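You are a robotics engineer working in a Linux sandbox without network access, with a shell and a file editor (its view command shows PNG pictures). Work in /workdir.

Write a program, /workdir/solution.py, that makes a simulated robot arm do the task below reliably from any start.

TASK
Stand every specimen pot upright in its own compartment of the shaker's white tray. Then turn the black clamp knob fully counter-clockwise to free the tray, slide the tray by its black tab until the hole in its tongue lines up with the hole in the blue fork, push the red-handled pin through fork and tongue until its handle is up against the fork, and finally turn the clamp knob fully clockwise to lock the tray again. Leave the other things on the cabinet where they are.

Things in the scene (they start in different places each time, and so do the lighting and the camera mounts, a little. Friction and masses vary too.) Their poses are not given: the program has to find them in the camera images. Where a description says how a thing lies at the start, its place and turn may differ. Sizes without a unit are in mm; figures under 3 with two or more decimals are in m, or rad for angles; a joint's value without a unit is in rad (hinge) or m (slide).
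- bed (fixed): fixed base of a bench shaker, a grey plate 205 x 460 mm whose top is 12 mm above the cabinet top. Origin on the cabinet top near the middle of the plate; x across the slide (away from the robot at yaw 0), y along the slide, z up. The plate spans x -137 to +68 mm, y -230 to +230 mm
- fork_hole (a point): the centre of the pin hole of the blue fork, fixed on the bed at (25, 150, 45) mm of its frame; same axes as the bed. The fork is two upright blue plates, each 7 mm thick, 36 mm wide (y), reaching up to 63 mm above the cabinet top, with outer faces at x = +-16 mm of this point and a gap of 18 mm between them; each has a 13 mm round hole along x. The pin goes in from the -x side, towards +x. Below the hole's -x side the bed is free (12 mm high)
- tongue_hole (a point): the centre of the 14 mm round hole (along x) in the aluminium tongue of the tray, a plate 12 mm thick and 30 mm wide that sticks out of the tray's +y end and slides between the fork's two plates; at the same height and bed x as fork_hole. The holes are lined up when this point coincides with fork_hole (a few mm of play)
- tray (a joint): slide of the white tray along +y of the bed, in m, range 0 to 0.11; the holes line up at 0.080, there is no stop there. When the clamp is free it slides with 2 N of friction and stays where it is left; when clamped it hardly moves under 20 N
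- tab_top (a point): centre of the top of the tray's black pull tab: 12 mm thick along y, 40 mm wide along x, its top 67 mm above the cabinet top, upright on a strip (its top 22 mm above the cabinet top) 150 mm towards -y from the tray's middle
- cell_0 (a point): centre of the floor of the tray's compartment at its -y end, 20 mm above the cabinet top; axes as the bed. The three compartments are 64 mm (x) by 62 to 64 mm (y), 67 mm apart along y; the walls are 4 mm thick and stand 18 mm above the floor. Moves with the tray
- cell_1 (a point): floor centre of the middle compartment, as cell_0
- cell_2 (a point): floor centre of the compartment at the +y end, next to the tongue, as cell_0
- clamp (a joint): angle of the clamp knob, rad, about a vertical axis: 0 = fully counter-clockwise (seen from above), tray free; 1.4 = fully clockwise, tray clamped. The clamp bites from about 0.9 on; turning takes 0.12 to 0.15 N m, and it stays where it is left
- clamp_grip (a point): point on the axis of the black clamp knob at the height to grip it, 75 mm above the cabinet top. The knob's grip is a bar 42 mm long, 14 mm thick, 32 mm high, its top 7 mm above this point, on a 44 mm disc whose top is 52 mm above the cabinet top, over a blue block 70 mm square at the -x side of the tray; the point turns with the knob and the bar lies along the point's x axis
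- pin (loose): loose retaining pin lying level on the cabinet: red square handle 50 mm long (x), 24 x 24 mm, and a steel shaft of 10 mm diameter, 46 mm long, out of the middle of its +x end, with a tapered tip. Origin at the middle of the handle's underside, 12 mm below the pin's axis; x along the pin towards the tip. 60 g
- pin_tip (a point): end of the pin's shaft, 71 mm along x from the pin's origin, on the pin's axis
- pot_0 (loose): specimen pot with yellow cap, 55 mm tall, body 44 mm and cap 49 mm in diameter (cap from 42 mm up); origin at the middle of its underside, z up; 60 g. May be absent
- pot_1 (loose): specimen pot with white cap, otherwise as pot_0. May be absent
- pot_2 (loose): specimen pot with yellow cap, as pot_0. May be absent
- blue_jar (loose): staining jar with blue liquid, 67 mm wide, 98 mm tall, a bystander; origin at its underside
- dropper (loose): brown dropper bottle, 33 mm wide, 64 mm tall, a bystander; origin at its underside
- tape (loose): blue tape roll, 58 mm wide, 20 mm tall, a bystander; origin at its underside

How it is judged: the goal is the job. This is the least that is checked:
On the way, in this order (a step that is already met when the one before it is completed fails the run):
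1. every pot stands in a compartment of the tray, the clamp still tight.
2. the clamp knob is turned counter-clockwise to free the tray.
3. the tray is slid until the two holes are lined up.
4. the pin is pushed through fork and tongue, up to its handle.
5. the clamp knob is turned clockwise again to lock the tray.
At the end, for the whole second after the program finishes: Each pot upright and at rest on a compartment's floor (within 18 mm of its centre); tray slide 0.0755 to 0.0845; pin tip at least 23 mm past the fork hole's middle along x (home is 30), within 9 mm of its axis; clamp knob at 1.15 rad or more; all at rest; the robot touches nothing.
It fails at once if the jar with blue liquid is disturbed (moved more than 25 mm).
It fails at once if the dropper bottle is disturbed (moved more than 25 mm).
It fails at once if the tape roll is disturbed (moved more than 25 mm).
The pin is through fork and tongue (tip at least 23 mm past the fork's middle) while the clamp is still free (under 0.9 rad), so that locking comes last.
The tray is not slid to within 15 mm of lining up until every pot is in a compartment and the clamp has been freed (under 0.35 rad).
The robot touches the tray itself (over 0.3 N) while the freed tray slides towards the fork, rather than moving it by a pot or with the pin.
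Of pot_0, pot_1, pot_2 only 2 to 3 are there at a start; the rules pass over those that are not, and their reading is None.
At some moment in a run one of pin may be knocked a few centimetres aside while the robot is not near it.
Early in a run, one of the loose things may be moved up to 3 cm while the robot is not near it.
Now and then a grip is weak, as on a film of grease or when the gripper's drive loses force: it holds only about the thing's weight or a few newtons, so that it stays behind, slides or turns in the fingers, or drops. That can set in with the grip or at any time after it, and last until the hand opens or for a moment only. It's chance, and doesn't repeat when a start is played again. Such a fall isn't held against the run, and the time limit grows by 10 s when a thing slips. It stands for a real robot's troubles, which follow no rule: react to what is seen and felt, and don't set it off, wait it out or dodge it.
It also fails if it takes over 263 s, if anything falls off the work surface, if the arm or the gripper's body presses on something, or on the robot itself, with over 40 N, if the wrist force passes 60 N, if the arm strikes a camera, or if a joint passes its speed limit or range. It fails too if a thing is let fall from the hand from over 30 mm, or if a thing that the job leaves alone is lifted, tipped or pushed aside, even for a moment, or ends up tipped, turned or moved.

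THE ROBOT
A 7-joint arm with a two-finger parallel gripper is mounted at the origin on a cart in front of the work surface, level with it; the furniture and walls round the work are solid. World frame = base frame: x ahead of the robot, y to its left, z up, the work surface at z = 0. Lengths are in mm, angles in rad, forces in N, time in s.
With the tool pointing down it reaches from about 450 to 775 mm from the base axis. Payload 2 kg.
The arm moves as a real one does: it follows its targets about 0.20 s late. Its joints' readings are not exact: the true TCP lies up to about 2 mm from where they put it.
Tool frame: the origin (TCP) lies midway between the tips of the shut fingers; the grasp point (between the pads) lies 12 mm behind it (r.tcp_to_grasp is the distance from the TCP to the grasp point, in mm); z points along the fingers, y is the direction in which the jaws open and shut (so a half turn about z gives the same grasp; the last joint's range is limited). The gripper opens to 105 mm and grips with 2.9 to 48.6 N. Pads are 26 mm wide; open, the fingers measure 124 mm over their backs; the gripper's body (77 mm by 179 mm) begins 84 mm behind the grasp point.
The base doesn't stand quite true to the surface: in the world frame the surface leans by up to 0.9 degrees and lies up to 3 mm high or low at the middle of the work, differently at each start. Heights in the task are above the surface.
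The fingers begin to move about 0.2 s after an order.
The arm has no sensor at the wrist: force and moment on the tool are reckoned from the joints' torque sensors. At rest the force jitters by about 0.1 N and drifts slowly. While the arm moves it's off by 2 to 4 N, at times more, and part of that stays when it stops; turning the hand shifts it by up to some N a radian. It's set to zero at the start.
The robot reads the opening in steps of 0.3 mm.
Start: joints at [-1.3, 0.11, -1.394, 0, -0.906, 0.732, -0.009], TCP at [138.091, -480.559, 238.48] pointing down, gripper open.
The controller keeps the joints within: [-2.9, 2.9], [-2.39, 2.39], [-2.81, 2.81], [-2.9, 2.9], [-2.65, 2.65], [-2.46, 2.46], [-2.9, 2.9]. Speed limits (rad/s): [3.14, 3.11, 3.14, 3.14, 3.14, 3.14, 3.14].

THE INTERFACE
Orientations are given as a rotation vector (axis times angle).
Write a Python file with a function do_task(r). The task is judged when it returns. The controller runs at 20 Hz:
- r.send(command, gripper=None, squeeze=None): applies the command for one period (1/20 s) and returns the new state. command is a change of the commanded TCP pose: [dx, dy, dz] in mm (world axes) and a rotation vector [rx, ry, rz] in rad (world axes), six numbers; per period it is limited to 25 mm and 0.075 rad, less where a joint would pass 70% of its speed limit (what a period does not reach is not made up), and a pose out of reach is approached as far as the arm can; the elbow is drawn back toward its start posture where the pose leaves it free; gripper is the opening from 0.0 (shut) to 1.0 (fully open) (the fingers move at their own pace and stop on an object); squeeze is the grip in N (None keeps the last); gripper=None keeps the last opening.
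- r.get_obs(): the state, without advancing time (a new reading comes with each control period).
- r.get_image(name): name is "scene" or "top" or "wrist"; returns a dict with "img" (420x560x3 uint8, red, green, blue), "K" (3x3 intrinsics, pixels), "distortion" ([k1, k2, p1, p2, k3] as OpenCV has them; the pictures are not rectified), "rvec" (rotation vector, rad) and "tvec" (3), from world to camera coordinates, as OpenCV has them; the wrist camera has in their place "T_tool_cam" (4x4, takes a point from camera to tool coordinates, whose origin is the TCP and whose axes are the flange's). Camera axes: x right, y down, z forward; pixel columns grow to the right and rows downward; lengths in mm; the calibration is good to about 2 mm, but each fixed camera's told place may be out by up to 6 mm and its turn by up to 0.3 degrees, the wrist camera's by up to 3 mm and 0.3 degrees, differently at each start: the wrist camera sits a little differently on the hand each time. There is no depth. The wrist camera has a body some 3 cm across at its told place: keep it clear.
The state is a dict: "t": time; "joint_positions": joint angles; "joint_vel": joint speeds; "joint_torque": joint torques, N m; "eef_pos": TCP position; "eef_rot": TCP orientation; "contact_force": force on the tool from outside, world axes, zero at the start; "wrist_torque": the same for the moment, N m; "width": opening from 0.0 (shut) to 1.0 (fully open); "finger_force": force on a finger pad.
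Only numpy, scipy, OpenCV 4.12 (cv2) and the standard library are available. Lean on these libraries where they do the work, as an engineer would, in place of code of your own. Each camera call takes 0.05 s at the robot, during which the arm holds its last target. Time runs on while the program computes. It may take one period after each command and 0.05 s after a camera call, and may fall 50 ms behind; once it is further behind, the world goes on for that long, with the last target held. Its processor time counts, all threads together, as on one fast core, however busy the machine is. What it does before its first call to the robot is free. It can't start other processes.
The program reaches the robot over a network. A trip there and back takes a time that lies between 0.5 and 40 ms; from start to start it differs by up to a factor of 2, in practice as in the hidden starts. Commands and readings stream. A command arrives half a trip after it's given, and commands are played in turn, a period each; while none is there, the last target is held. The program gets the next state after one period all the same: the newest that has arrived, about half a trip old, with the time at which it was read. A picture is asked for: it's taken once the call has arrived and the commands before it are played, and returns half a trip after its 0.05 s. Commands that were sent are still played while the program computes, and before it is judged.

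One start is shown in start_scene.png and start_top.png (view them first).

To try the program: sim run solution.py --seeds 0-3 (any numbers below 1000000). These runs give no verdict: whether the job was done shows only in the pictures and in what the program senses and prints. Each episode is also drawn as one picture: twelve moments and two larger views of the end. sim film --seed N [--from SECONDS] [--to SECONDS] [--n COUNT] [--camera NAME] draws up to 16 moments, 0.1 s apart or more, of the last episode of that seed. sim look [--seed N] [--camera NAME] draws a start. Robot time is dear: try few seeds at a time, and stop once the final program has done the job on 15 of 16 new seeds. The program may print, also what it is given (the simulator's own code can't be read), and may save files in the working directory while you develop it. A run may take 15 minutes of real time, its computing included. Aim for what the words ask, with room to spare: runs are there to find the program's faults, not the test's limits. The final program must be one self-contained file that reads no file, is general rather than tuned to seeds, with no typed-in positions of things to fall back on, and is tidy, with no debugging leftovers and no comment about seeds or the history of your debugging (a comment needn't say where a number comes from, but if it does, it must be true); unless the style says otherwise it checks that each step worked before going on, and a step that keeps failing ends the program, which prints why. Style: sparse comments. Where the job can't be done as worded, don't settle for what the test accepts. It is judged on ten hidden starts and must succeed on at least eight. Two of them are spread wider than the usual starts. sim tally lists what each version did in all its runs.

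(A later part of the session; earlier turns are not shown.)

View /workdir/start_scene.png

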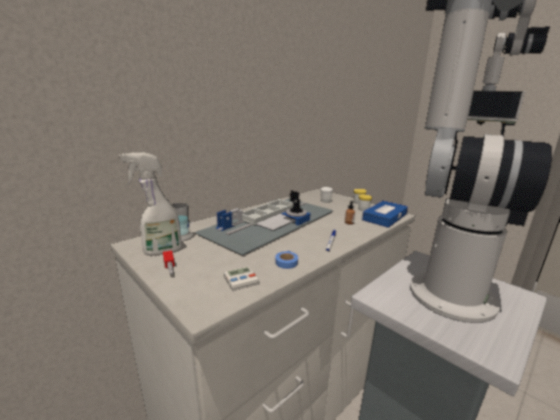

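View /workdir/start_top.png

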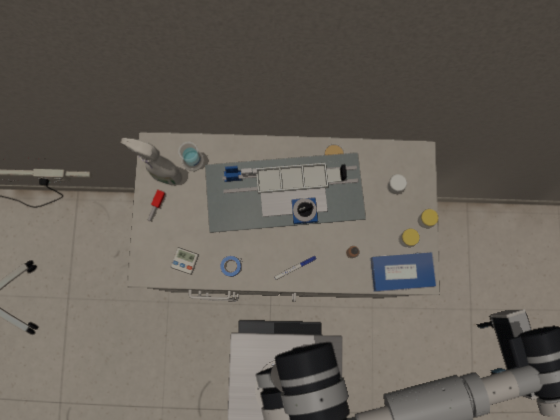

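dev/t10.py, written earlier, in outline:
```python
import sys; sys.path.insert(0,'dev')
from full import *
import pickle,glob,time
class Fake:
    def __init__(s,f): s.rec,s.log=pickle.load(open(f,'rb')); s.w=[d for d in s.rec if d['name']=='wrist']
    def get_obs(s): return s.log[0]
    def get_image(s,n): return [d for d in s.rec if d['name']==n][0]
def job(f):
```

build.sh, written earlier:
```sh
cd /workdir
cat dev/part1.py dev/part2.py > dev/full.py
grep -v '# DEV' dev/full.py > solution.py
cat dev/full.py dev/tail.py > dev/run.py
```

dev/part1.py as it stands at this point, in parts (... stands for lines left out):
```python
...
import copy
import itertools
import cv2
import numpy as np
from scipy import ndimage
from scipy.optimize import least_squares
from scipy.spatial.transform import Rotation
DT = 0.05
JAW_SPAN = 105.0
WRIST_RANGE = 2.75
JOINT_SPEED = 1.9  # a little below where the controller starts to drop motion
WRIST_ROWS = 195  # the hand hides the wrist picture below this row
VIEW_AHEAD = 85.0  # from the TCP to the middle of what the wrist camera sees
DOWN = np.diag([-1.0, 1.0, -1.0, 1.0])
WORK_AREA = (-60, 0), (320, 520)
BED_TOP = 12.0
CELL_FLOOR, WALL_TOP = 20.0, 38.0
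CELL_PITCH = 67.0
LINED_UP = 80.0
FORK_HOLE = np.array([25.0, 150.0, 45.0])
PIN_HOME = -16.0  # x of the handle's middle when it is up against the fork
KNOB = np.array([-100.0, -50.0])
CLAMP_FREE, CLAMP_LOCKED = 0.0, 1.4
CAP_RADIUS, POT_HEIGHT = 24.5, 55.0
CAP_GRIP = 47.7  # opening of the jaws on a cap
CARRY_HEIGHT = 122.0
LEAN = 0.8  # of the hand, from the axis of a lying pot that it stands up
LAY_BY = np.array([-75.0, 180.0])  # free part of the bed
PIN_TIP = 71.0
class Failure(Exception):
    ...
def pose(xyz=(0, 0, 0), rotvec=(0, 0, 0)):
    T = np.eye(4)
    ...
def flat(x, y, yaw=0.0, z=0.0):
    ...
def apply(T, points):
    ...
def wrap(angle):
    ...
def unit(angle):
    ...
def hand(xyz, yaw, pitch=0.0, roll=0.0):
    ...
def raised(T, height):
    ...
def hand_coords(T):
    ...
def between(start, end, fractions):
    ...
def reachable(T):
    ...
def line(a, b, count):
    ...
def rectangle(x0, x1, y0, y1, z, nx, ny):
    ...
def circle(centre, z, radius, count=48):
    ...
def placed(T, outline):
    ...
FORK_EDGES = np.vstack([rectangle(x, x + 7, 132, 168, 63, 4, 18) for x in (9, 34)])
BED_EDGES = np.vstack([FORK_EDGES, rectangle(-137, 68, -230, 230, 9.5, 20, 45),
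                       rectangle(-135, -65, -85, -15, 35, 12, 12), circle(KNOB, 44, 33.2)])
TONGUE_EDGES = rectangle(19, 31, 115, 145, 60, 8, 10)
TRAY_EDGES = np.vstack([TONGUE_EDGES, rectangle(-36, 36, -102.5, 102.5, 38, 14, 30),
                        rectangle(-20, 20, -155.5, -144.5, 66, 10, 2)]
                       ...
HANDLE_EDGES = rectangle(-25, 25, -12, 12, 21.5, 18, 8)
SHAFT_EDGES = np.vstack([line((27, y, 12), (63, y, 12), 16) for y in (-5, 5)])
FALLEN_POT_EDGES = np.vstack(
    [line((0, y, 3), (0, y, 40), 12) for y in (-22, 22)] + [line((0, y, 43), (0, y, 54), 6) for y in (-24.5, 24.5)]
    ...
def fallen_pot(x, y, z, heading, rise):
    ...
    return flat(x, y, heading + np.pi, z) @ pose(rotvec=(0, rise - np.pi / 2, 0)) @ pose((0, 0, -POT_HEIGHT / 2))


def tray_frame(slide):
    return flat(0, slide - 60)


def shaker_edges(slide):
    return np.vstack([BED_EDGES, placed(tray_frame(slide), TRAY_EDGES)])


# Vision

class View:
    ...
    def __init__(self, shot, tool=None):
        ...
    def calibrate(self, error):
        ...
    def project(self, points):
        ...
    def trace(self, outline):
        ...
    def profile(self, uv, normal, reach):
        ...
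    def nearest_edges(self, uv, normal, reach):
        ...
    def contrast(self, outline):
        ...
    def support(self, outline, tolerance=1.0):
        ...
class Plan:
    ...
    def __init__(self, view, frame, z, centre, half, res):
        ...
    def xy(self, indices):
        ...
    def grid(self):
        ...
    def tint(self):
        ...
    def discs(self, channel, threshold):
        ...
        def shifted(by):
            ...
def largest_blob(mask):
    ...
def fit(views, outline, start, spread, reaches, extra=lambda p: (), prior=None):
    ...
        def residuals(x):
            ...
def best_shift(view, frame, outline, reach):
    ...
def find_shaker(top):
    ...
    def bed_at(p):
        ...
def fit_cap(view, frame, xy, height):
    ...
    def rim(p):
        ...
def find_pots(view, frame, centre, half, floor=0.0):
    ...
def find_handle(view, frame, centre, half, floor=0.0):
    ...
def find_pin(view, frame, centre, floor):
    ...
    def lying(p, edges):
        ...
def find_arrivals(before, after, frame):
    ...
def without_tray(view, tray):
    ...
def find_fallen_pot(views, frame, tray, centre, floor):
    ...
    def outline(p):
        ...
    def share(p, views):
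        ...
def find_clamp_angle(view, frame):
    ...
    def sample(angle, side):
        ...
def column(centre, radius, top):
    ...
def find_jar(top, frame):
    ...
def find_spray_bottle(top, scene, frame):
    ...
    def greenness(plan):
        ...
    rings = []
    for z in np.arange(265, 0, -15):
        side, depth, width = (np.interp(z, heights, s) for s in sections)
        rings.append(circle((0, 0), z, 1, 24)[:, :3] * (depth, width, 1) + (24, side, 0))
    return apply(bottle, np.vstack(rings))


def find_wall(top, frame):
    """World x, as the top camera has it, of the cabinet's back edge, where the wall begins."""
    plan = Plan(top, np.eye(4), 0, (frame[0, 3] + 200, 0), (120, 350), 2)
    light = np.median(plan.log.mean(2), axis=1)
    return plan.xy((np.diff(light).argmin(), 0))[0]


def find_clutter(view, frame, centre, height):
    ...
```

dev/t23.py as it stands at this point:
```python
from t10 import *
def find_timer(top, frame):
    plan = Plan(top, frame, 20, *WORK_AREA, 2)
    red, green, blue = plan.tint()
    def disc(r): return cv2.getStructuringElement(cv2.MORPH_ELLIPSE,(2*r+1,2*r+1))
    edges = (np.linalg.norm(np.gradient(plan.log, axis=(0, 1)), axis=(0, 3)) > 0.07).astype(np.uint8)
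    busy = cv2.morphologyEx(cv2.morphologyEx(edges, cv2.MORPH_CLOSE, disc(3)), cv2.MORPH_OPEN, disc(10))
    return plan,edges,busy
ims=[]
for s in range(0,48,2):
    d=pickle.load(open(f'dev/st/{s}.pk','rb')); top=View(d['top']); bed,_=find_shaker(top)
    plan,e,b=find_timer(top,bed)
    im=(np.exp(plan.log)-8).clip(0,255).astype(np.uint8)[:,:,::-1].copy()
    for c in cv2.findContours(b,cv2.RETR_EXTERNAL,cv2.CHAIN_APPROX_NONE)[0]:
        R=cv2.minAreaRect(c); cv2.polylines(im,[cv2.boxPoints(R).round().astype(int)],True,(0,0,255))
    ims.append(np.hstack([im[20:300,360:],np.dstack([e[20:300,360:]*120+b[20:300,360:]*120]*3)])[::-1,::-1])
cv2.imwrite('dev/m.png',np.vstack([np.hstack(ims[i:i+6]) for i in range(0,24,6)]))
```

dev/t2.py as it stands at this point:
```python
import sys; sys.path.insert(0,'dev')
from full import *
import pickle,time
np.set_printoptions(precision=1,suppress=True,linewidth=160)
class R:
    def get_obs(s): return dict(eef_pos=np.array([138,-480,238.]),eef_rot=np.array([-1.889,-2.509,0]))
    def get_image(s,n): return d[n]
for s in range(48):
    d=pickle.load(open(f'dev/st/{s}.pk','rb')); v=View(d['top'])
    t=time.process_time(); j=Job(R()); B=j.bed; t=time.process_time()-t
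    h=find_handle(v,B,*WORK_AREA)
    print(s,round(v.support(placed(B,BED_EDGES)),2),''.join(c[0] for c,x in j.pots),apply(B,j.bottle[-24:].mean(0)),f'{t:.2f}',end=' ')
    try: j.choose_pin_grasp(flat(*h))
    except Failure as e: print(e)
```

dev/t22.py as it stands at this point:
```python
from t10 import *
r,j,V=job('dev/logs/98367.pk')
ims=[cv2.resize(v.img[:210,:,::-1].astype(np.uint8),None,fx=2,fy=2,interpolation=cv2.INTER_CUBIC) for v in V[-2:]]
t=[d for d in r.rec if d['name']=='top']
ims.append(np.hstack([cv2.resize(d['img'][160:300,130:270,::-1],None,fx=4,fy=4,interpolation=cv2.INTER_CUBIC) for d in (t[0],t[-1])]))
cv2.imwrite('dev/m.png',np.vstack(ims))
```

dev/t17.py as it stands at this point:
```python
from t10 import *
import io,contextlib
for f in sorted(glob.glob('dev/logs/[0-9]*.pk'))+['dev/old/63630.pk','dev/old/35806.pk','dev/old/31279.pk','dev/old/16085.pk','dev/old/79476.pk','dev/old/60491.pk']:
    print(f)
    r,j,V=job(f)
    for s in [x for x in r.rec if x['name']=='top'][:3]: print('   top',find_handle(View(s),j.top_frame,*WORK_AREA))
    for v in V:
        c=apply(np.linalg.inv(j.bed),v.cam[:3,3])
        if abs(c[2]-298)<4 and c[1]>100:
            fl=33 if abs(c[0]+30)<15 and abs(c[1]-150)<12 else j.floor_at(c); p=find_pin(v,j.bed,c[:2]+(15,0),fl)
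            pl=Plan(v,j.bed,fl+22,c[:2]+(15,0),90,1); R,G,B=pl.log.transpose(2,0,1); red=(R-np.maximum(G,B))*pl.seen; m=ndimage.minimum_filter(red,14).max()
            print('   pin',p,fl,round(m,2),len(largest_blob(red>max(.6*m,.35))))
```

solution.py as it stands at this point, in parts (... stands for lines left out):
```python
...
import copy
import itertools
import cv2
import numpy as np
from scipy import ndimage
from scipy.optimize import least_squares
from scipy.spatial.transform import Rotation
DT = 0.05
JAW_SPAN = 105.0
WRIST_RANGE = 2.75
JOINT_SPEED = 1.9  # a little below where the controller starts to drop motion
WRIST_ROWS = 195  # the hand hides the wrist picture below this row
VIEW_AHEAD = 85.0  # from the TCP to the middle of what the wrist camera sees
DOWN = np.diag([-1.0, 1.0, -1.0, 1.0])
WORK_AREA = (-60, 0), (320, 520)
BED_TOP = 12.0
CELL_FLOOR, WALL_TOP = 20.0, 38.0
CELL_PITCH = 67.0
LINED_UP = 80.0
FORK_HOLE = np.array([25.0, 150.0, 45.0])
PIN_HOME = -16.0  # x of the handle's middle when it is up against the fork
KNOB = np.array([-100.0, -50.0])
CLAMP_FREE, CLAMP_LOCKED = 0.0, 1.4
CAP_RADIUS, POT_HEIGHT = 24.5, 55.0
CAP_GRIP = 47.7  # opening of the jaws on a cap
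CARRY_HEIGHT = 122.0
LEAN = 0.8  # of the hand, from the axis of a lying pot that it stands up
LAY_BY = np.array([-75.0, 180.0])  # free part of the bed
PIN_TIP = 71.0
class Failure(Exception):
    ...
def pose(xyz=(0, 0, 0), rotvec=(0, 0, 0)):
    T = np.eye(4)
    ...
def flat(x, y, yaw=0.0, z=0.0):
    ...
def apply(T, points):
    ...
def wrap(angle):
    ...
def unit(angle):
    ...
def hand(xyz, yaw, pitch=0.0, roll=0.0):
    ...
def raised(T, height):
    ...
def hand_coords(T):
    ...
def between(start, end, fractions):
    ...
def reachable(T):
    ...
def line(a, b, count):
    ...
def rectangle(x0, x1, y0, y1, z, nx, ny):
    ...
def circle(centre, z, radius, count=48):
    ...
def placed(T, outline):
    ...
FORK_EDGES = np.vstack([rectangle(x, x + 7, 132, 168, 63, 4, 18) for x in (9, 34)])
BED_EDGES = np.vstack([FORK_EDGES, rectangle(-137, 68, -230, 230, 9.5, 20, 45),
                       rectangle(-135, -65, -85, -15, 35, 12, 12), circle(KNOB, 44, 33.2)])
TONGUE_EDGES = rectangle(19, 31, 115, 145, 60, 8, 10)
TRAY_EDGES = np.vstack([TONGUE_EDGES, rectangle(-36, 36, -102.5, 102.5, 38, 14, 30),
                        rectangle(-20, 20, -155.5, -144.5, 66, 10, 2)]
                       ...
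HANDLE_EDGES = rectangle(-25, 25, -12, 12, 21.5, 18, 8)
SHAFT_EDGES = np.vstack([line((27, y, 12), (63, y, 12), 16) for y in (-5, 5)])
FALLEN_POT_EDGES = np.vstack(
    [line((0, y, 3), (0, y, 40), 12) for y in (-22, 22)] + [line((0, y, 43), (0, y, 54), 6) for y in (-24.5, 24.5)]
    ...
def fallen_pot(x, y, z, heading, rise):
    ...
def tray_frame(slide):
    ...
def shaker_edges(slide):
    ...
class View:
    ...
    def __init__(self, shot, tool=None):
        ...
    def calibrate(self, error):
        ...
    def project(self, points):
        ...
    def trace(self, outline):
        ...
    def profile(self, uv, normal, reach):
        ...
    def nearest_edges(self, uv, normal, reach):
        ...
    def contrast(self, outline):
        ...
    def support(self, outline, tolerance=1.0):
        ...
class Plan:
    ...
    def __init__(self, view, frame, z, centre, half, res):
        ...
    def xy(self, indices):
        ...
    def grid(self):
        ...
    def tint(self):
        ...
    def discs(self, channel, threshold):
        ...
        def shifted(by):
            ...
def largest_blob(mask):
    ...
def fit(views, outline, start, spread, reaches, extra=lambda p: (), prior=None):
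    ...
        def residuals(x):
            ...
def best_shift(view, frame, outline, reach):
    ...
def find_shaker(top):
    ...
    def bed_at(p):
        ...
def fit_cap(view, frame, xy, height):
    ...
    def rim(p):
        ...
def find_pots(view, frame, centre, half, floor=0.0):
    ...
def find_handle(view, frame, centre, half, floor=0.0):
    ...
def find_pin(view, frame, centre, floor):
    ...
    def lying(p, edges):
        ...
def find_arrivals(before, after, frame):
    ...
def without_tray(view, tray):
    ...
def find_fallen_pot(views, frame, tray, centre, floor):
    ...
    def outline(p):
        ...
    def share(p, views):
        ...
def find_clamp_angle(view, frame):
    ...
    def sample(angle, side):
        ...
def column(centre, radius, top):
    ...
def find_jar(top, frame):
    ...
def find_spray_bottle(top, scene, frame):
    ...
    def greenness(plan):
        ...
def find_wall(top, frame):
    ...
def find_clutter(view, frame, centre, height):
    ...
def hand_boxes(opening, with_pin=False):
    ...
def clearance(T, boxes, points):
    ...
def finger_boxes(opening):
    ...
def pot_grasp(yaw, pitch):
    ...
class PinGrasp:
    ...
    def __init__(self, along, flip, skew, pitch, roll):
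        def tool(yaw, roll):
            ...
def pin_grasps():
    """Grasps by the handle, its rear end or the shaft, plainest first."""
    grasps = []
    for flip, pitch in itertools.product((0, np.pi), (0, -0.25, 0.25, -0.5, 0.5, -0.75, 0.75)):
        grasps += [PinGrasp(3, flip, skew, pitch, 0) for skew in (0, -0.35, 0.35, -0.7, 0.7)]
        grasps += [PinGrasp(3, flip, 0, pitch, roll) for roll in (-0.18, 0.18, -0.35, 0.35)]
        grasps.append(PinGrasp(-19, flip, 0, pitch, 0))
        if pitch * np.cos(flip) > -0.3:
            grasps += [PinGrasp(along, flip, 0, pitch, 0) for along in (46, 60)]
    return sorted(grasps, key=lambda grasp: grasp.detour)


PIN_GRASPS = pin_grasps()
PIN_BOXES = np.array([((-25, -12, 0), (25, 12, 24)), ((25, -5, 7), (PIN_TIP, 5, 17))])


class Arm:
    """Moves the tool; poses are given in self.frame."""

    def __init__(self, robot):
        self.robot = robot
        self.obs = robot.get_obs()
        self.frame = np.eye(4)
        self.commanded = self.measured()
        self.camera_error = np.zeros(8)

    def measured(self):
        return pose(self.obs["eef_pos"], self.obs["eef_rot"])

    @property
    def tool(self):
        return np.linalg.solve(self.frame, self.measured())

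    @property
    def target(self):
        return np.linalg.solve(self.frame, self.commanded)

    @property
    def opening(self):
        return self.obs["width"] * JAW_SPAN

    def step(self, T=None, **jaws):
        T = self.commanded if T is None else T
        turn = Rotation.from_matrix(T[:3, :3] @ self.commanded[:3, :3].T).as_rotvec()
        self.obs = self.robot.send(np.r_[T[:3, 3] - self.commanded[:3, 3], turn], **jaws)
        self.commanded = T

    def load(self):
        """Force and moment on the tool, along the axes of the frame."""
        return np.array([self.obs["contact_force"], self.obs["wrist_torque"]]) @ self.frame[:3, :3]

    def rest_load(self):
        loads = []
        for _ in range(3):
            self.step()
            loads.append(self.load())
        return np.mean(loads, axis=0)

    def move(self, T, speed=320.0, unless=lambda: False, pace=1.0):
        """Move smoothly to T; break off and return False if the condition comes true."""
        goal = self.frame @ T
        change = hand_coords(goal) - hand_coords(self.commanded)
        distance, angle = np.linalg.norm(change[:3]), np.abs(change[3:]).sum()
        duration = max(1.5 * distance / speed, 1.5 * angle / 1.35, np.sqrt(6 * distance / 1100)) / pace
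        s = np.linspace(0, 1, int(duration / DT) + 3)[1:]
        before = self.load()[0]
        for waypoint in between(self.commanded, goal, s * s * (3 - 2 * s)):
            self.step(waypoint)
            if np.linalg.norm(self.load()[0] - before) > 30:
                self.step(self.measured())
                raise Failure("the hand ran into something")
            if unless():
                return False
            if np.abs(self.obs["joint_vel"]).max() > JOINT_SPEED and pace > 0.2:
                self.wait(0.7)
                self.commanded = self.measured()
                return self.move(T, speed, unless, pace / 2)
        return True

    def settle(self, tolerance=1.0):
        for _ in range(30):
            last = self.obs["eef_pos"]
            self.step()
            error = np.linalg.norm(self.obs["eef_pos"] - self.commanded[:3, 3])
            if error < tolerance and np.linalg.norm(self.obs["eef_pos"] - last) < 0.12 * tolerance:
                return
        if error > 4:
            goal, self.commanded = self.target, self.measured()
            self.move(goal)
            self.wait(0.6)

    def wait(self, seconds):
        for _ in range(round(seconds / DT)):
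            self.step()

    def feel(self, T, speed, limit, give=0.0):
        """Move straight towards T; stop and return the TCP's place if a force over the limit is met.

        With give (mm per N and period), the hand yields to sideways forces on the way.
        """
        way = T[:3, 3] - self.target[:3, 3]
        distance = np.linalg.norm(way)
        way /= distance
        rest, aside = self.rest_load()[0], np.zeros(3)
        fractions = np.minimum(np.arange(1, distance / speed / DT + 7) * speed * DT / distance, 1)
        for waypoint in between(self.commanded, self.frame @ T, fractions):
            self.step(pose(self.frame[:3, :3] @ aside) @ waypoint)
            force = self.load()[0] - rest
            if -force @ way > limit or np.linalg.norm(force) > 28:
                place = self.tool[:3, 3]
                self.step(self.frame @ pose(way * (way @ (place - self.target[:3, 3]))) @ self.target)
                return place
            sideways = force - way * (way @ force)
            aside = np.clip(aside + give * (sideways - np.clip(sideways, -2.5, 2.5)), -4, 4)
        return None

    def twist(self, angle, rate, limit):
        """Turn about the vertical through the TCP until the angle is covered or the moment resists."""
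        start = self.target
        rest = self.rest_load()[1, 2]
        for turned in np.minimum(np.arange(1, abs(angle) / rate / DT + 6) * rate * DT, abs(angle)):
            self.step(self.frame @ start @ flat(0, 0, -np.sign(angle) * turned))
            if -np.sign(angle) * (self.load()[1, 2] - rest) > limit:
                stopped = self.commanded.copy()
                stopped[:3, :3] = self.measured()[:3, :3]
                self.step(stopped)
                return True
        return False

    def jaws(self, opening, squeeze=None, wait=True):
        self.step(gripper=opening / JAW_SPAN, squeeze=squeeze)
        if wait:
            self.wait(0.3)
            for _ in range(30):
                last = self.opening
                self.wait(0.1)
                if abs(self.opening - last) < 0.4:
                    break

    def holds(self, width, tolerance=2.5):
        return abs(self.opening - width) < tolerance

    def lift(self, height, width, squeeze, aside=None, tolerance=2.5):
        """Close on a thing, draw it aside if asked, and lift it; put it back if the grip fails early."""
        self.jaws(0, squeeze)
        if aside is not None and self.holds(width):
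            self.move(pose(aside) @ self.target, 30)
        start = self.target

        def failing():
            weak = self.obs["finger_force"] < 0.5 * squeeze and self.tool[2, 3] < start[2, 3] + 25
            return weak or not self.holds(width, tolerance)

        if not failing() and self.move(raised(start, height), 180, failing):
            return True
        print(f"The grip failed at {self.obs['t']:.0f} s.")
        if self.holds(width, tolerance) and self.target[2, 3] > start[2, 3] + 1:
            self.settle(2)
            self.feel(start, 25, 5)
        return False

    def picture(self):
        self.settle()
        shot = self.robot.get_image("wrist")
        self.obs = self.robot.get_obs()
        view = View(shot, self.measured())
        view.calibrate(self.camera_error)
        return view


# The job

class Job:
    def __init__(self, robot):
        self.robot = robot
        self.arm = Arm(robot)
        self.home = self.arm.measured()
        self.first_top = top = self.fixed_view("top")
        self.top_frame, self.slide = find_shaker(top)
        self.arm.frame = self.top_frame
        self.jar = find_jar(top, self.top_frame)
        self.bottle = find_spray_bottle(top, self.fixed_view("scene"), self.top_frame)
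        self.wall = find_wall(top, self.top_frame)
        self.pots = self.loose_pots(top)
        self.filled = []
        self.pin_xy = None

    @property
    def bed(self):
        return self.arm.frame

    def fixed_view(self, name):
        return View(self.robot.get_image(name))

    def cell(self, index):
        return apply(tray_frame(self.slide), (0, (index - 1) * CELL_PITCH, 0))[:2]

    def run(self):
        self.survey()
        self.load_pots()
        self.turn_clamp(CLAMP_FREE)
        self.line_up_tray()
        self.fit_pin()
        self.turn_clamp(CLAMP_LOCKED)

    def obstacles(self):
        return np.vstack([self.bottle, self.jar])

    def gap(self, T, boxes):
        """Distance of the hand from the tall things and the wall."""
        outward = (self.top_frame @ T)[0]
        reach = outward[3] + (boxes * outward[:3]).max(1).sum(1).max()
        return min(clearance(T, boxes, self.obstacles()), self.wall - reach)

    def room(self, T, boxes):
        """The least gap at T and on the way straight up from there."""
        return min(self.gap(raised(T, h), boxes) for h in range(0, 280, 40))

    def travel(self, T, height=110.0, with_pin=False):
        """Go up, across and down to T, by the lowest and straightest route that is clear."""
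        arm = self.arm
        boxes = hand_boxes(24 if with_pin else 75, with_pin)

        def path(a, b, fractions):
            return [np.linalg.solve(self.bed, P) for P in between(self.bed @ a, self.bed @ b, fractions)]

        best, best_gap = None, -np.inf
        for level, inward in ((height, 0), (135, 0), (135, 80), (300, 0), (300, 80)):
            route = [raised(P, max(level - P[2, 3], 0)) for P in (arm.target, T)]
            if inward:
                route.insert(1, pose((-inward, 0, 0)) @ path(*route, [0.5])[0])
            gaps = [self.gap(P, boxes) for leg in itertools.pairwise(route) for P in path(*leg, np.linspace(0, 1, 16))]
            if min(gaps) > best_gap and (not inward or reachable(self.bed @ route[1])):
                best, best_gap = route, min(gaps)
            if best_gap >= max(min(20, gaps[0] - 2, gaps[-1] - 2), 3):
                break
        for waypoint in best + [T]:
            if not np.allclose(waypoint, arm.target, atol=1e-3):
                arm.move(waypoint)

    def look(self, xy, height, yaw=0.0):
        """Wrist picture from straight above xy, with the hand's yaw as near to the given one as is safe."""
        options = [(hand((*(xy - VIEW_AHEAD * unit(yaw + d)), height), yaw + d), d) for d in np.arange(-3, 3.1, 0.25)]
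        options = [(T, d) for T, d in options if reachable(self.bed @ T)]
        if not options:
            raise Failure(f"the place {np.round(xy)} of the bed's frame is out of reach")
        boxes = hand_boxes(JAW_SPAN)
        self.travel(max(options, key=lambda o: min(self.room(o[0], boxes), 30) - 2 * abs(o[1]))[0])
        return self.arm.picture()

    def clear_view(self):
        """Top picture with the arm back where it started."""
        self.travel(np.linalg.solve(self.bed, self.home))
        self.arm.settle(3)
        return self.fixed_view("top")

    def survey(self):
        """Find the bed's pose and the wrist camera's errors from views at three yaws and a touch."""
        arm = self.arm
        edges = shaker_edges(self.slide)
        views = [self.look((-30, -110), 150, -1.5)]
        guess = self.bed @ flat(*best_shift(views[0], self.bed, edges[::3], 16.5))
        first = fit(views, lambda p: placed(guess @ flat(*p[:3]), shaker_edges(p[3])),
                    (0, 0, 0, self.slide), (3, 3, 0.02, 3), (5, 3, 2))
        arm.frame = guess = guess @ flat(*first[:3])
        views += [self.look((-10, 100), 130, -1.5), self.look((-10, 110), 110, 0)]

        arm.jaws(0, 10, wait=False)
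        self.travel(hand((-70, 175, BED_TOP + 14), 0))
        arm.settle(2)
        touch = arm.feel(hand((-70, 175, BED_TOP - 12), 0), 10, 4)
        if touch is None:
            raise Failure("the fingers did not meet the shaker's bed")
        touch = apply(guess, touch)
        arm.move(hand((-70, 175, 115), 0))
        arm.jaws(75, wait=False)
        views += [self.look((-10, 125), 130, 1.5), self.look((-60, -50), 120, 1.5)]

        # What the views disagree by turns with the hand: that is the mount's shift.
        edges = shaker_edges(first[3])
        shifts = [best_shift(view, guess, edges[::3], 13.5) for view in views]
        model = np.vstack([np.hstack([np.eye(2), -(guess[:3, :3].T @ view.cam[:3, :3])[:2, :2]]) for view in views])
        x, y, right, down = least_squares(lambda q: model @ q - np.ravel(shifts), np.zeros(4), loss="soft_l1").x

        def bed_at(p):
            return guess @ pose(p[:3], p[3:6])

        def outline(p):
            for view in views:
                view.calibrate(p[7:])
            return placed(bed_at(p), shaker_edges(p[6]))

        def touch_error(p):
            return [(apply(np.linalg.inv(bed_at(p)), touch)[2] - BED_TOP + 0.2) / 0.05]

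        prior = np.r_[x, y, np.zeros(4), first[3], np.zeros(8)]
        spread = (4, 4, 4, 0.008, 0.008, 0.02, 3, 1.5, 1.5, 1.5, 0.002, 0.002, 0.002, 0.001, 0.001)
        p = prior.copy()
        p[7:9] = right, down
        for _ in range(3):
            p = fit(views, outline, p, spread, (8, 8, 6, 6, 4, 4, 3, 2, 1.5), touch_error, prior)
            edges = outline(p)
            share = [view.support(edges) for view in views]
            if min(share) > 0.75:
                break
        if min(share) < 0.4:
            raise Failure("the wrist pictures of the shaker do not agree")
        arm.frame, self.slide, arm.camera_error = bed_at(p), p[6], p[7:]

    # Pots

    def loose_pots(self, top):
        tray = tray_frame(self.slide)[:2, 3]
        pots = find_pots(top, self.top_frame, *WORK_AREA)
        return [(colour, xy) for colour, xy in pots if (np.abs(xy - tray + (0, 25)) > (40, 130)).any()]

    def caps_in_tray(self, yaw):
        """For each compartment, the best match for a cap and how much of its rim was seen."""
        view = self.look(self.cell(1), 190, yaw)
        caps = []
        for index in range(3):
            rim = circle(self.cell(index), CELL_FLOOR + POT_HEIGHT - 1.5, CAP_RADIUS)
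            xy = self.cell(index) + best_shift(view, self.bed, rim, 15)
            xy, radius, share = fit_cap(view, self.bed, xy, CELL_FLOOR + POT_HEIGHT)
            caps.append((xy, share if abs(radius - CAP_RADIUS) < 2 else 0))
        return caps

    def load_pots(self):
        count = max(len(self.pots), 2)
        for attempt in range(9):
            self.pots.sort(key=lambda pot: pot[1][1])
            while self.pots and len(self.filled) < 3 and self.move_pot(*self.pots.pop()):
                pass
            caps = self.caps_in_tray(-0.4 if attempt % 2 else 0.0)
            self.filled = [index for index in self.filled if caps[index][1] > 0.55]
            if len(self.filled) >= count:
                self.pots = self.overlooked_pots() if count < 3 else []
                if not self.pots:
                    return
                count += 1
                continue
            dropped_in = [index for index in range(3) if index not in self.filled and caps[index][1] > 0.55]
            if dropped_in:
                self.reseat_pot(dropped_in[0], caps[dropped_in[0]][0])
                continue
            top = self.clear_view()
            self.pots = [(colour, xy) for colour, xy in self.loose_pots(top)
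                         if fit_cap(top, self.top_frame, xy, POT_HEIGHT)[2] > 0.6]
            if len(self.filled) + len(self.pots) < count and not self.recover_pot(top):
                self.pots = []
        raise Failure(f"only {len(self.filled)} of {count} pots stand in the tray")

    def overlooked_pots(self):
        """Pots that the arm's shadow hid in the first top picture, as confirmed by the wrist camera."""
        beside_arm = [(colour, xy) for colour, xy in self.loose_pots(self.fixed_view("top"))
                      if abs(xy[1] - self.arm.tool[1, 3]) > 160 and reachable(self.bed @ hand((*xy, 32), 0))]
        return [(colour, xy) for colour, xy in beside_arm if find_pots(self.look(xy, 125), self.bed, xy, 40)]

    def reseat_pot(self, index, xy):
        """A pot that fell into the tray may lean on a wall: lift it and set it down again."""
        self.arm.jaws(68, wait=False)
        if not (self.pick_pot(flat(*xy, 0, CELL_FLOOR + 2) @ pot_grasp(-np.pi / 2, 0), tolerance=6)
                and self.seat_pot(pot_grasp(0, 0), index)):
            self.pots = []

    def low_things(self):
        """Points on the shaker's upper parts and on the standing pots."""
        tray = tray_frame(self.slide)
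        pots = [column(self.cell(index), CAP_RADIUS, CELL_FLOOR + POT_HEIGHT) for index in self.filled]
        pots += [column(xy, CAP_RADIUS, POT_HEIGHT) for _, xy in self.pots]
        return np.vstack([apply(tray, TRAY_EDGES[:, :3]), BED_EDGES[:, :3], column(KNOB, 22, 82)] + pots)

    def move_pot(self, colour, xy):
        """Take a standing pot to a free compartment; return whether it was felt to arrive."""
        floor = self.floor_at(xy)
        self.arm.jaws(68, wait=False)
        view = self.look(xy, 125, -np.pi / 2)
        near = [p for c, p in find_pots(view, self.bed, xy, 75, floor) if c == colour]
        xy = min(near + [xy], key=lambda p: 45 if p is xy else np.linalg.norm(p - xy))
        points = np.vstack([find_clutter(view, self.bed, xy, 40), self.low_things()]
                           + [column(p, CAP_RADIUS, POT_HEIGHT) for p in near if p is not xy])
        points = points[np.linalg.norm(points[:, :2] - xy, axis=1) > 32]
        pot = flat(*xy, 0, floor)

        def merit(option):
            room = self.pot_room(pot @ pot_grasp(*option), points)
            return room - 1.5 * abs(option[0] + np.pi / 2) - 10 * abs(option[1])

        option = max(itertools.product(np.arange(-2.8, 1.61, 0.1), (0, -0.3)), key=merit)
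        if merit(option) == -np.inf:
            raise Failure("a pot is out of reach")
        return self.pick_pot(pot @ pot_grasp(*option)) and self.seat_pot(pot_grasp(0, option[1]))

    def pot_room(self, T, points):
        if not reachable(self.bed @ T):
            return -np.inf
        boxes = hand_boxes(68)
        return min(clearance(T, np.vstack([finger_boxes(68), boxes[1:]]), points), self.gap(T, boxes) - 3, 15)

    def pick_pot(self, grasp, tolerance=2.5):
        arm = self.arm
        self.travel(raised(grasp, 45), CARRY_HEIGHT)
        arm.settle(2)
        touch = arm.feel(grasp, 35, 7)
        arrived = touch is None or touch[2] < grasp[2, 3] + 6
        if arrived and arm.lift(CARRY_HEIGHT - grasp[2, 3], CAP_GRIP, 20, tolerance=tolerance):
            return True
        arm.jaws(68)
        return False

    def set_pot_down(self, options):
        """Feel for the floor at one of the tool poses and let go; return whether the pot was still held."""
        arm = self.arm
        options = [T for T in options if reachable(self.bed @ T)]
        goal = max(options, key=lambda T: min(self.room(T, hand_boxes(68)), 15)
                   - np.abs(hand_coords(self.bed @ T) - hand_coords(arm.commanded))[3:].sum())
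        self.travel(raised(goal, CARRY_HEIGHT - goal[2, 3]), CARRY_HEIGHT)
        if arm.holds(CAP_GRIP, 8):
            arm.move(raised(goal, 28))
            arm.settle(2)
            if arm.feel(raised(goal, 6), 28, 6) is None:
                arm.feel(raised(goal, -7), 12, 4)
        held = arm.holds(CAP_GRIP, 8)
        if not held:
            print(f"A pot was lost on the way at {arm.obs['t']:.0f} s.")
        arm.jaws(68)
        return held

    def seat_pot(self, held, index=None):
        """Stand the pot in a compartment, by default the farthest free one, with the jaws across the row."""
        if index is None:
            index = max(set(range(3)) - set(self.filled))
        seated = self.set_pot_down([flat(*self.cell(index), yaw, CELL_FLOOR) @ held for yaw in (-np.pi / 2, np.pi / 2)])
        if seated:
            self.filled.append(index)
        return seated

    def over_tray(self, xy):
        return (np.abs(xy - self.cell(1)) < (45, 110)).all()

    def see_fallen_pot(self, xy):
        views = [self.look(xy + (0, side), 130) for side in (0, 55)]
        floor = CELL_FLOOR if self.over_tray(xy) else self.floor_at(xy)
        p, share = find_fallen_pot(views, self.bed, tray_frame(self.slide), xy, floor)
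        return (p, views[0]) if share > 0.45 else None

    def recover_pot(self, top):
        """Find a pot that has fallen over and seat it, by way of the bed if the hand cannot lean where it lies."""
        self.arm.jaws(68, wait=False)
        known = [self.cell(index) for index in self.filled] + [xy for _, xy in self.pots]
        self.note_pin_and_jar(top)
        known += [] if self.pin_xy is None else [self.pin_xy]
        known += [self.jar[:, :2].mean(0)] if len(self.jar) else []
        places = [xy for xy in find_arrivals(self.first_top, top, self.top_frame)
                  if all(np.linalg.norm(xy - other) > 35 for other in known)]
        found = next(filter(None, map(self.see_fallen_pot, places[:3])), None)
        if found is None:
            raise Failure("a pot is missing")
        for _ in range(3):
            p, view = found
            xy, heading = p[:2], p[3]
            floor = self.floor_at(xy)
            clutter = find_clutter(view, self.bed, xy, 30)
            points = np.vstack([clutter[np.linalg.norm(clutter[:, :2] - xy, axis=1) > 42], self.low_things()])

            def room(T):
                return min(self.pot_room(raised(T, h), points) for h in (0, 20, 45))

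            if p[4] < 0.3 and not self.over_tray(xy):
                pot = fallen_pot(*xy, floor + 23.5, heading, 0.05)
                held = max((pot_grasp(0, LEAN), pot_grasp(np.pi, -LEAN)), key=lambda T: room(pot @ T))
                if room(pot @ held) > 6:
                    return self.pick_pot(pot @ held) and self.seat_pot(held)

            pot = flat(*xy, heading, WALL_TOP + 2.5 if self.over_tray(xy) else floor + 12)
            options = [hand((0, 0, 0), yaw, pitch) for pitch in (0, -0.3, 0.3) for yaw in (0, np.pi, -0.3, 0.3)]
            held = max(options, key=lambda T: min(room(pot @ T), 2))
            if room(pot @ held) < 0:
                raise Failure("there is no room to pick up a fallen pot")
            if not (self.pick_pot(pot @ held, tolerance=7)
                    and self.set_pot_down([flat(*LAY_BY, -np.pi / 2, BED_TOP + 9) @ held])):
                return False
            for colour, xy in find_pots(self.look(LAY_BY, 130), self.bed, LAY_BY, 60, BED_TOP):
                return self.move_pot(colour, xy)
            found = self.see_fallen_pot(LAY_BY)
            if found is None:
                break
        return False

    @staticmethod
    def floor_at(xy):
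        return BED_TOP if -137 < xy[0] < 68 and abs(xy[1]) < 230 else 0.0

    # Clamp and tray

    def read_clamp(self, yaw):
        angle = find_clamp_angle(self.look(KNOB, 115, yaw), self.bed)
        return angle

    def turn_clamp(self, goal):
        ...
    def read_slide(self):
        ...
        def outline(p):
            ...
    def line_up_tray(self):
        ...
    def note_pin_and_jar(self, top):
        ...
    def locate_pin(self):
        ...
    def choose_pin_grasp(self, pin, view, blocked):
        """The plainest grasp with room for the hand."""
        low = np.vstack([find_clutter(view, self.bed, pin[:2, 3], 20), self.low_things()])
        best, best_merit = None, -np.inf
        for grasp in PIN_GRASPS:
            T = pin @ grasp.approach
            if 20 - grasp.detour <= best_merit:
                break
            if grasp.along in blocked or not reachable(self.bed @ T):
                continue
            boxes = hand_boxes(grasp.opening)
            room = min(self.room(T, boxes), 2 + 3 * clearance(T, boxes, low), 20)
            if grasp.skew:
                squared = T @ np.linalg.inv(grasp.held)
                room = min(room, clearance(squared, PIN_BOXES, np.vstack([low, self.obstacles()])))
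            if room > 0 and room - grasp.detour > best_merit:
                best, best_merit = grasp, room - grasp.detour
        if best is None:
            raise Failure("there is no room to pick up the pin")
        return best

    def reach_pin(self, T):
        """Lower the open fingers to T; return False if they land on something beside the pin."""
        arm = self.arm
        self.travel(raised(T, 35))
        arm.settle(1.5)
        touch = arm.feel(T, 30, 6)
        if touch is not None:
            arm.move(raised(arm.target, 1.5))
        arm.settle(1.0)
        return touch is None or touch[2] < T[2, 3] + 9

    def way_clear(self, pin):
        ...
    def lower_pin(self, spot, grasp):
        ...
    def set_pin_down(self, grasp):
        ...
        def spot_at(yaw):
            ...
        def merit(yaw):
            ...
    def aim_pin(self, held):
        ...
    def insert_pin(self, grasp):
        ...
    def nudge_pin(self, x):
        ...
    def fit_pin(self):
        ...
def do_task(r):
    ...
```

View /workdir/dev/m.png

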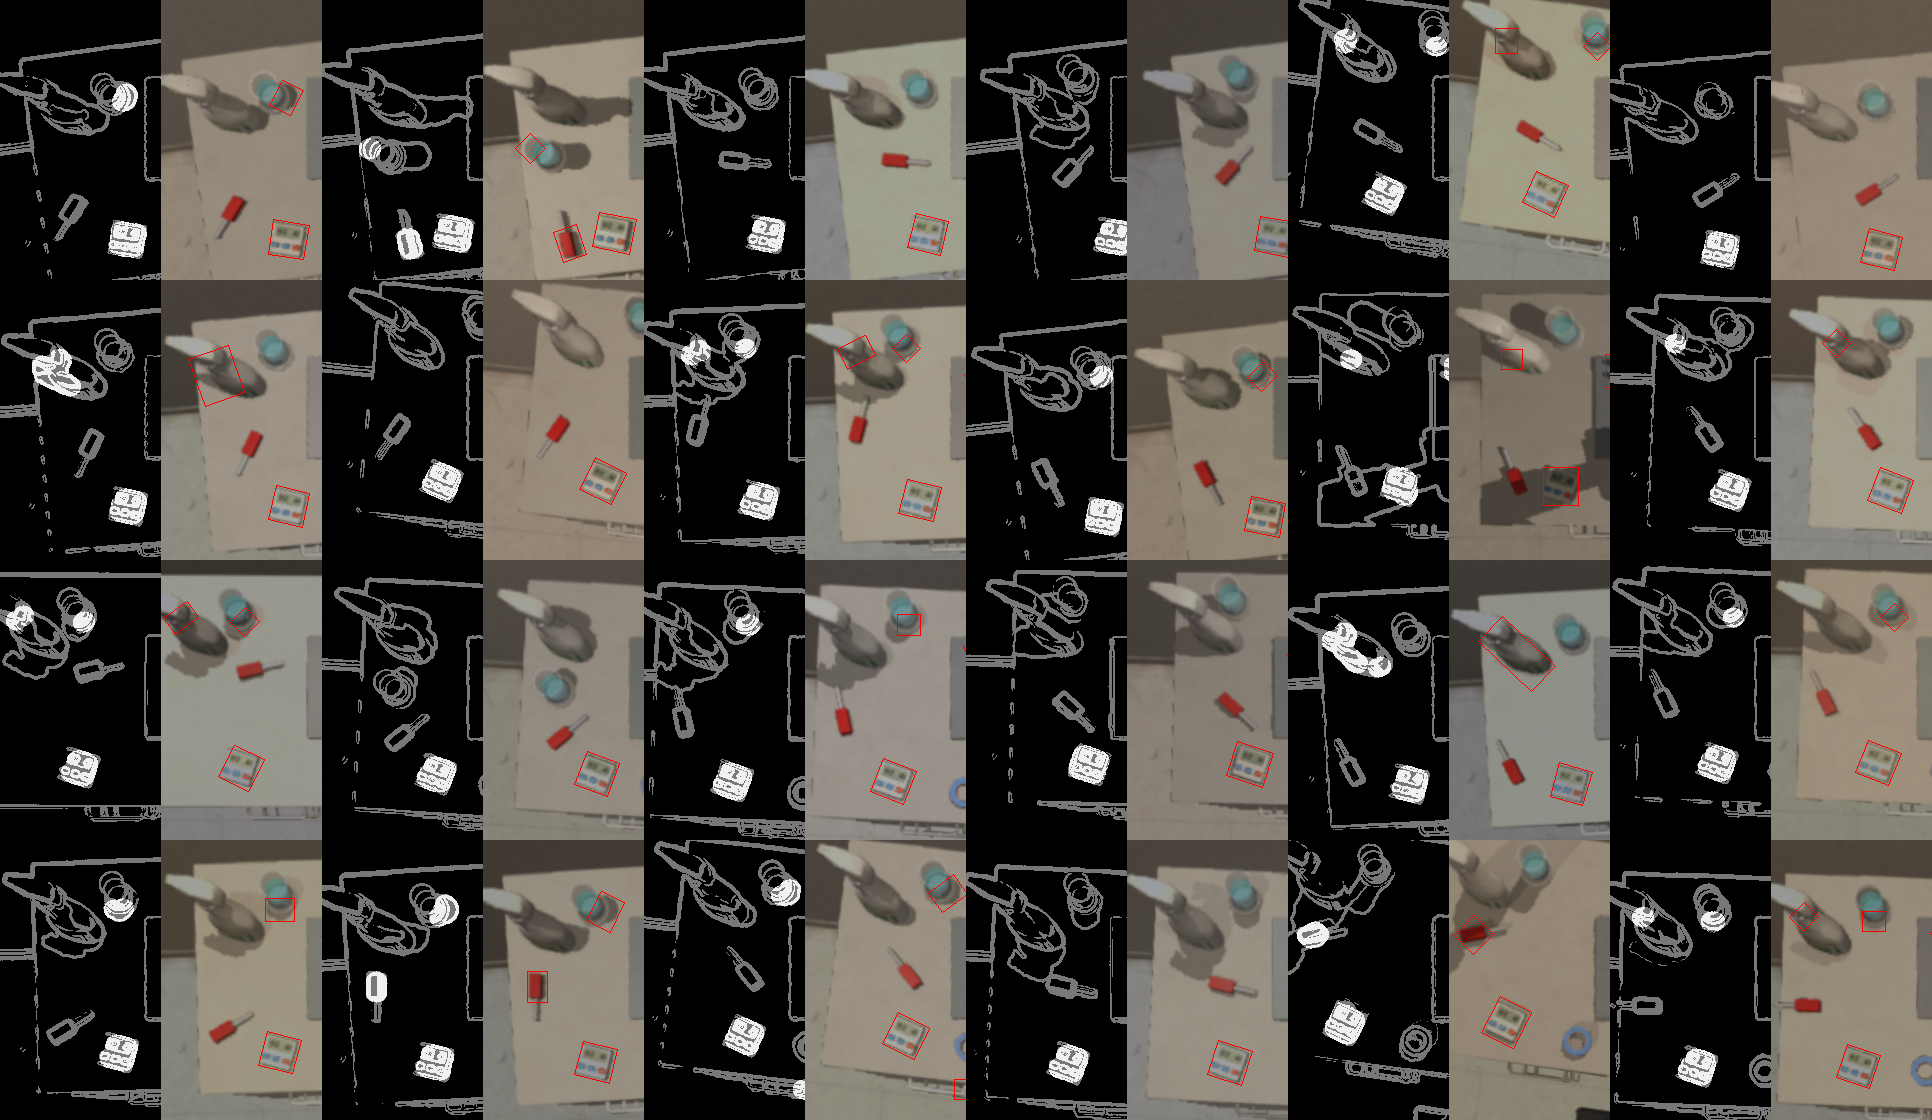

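```bash
cd /workdir && python3 - <<'E'
def rep(f,a,b):
    s=open(f).read(); assert s.count(a)==1,(a,s.count(a)); open(f,'w').write(s.replace(a,b))
p1,p2='dev/part1.py','dev/part2.py'
rep(p1,'''def find_wall(top, frame):''','''def find_timer(top, frame):
    """Points on the white timer: a finely patterned square beside the shaker."""
    def disc(radius):
        return cv2.getStructuringElement(cv2.MORPH_ELLIPSE, (2 * radius + 1,) * 2)

    plan = Plan(top, frame, 20, *WORK_AREA, 2)
    red, green, _ = plan.tint()
    edges = np.linalg.norm(np.gradient(plan.log, axis=(0, 1)), axis=(0, 3)) > 0.07
    edges &= ~ndimage.binary_dilation(ndimage.binary_opening(red - green > 0.4, iterations=4), iterations=5)
    busy = cv2.morphologyEx(edges.astype(np.uint8), cv2.MORPH_CLOSE, disc(3))
    busy = cv2.morphologyEx(busy, cv2.MORPH_OPEN, disc(10))
    mask = np.zeros_like(busy)
    for contour in cv2.findContours(busy, cv2.RETR_EXTERNAL, cv2.CHAIN_APPROX_SIMPLE)[0]:
        centre, size, angle = cv2.minAreaRect(contour)
        if 58 < plan.res * min(size) and plan.res * max(size) < 90 and floor_at(plan.xy(centre[::-1])) == 0:
            corners = cv2.boxPoints((centre, np.subtract(size, 2), angle))
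            cv2.fillConvexPoly(mask, np.round(corners).astype(np.int32), 1)
    points = plan.xy(np.argwhere(mask))
    return np.c_[points, np.full(len(points), 20.0)]


def find_wall(top, frame):''')
rep(p1,'''def shaker_edges(slide):''','''def floor_at(xy):
    return BED_TOP if -137 < xy[0] < 68 and abs(xy[1]) < 230 else 0.0


def shaker_edges(slide):''')
rep(p2,'''    @staticmethod
    def floor_at(xy):
        return BED_TOP if -137 < xy[0] < 68 and abs(xy[1]) < 230 else 0.0

''','')
s=open(p2).read().replace('self.floor_at','floor_at'); open(p2,'w').write(s)
rep(p2,'''        self.wall = find_wall''','''        self.timer = find_timer(top, self.top_frame)
        self.wall = find_wall''')
rep(p2,'''pin[:2, 3], 20), self.low_things()])''','''pin[:2, 3], 20), self.timer, self.low_things()])''')
rep(p2,'''        before = self.load()[0]
''','''        limit = max(np.linalg.norm(self.load()[0]) + 10, 32)
''')
rep(p2,'np.linalg.norm(self.load()[0] - before) > 30','np.linalg.norm(self.load()[0]) > limit')
rep(p2,'''        self.travel(raised(T, 35))
        arm.settle(1.5)
        touch = arm.feel(T, 30, 6)
        if touch is not None:
            arm.move(raised(arm.target, 1.5))
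        arm.settle(1.0)
        return touch is None or touch[2] < T[2, 3] + 9
''','''        self.travel(raised(T, 30))
        arm.settle(1.5)
        touch = arm.feel(T, 16, 5)
        if touch is not None and touch[2] > T[2, 3] + 9:
            arm.move(raised(T, 40))
            return False
        if touch is not None:
            arm.move(raised(arm.target, 1.5))
        arm.settle(1.0)
        return True
''')
E
sh dev/build.sh; sed -i 's/j.floor_at/floor_at/' dev/t10.py dev/t17.py; cat > dev/t24.py <<'E'
from t10 import *
out=[]
for s in range(48):
    d=pickle.load(open(f'dev/st/{s}.pk','rb')); top=View(d['top']); bed,_=find_shaker(top)
    P=apply(bed,find_timer(top,bed)); L=P[np.linalg.norm(P[:,:2]-(345,290),axis=1)<70]
    out.append((s,len(L)*4,(len(P)-len(L))*4, P[np.linalg.norm(P[:,:2]-(345,290),axis=1)>=70][:,:2].mean(0).round().tolist() if len(P)>len(L) else ''))
print(out)
for f in ['dev/logs/98367.pk','dev/logs/34559.pk','dev/old/31279.pk']:
    r,j,V=job(f); j.note_pin_and_jar(View([d for d in r.rec if d['name']=='top'][-1])); j.pots=[]; j.slide=80
    for v in V:
        c=apply(np.linalg.inv(j.bed),v.cam[:3,3])
        if np.linalg.norm(c[:2]-j.pin_xy)<40:
            p=find_pin(v,j.bed,j.pin_xy,0); t=time.process_time(); g=j.choose_pin_grasp(flat(*p[:3]),v,[]); print(time.process_time()-t)
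            if '98367' in f:
                im=cv2.resize(v.img[:220,:,::-1].astype(np.uint8),None,fx=2,fy=2)
                for u in v.project(apply(j.bed,j.timer)): cv2.circle(im,tuple((2*u).round().astype(int)),0,(0,0,255))
                cv2.imwrite('dev/m.png',im)
E
python3 dev/t24.py
```

View /workdir/dev/m.png

```text
[(0, 4804, 0, ''), (1, 4420, 0, ''), (2, 5092, 0, ''), (3, 4624, 0, ''), (4, 4416, 0, ''), (5, 4640, 0, ''), (6, 4640, 0, ''), (7, 4452, 4596, [644.0, 424.0]), (8, 4484, 0, ''), (9, 4776, 0, ''), (10, 4384, 0, ''), (11, 5524, 4844, [323.0, 131.0]), (12, 4420, 0, ''), (13, 4672, 0, ''), (14, 4500, 0, ''), (15, 4528, 0, ''), (16, 4644, 0, ''), (17, 4664, 0, ''), (18, 4664, 0, ''), (19, 4480, 0, ''), (20, 5032, 0, ''), (21, 4560, 0, ''), (22, 4704, 0, ''), (23, 5680, 0, ''), (24, 4404, 0, ''), (25, 6724, 0, ''), (26, 4584, 0, ''), (27, 4776, 0, ''), (28, 4812, 0, ''), (29, 4500, 0, ''), (30, 4964, 0, ''), (31, 4848, 0, ''), (32, 4344, 0, ''), (33, 5204, 0, ''), (34, 4504, 0, ''), (35, 4440, 0, ''), (36, 4532, 0, ''), (37, 4560, 0, ''), (38, 4544, 0, ''), (39, 4584, 0, ''), (40, 4472, 0, ''), (41, 4680, 0, ''), (42, 4844, 0, ''), (43, 4860, 0, ''), (44, 5484, 0, ''), (45, 5816, 0, ''), (46, 4620, 0, ''), (47, 4532, 0, '')]
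label 228.0 3.0 shifts [0.  0.  0.  0.  4.5 1.5 6.  4.5 4.5 3. ] [ 0.21  0.2   0.22  0.19  4.43 -0.    4.92  4.17  4.91  4.17]
survey [2.38 2.52 2.48] [-0.    0.89  0.39] 42.614723170639834 [-2.68  1.09  1.3 ] [-0.06 -0.03  0.04 -0.05 -0.05] [0.86 0.95 0.9  0.98 0.92]
   t 2.4
  pin grasp (46, 0, 0, 0, 0) 20.0
0.09946964099999889
  pin grasp (46, 0, 0, 0, 0) 20.0
0.02674966000000012
label 211.1 11.0 shifts [ 0.   0.   0.  -3.   1.5 -1.5  0.   1.5 -1.5  1.5] [-0.17 -2.38 -0.15 -2.37  1.45 -0.41 -0.4   1.32 -0.4   1.32]
survey [-1.15  1.25  2.39] [0.49 0.54 0.04] 4.673231440251423 [0.76 0.42 1.04] [-0.1  -0.02 -0.08 -0.04 -0.02] [0.96 0.97 0.92 1.   0.95]
   t 2.34
  pin grasp (3, 3.141592653589793, 0, 0, 0) 20.0
0.016414685999997403
label 92.9 34.8 shifts [ 0.   0.  -3.   0.  -3.  -1.5 -3.  -3.   0.  -3. ] [-1.57  0.01 -1.55  0.01 -2.96 -1.5  -1.56 -3.01 -1.56 -3.01]
survey [-1.09 -1.01 -2.19] [-0.21  0.69  0.7 ] 40.657481207777444 [-0.32 -1.48  0.89] [ 0.07  0.14 -0.31 -0.06 -0.02] [0.89 0.94 0.9  0.96 0.94]
   t 2.12
  pin grasp (-19, 0, 0, -0.75, 0) 0.4
0.4184246310000006
```

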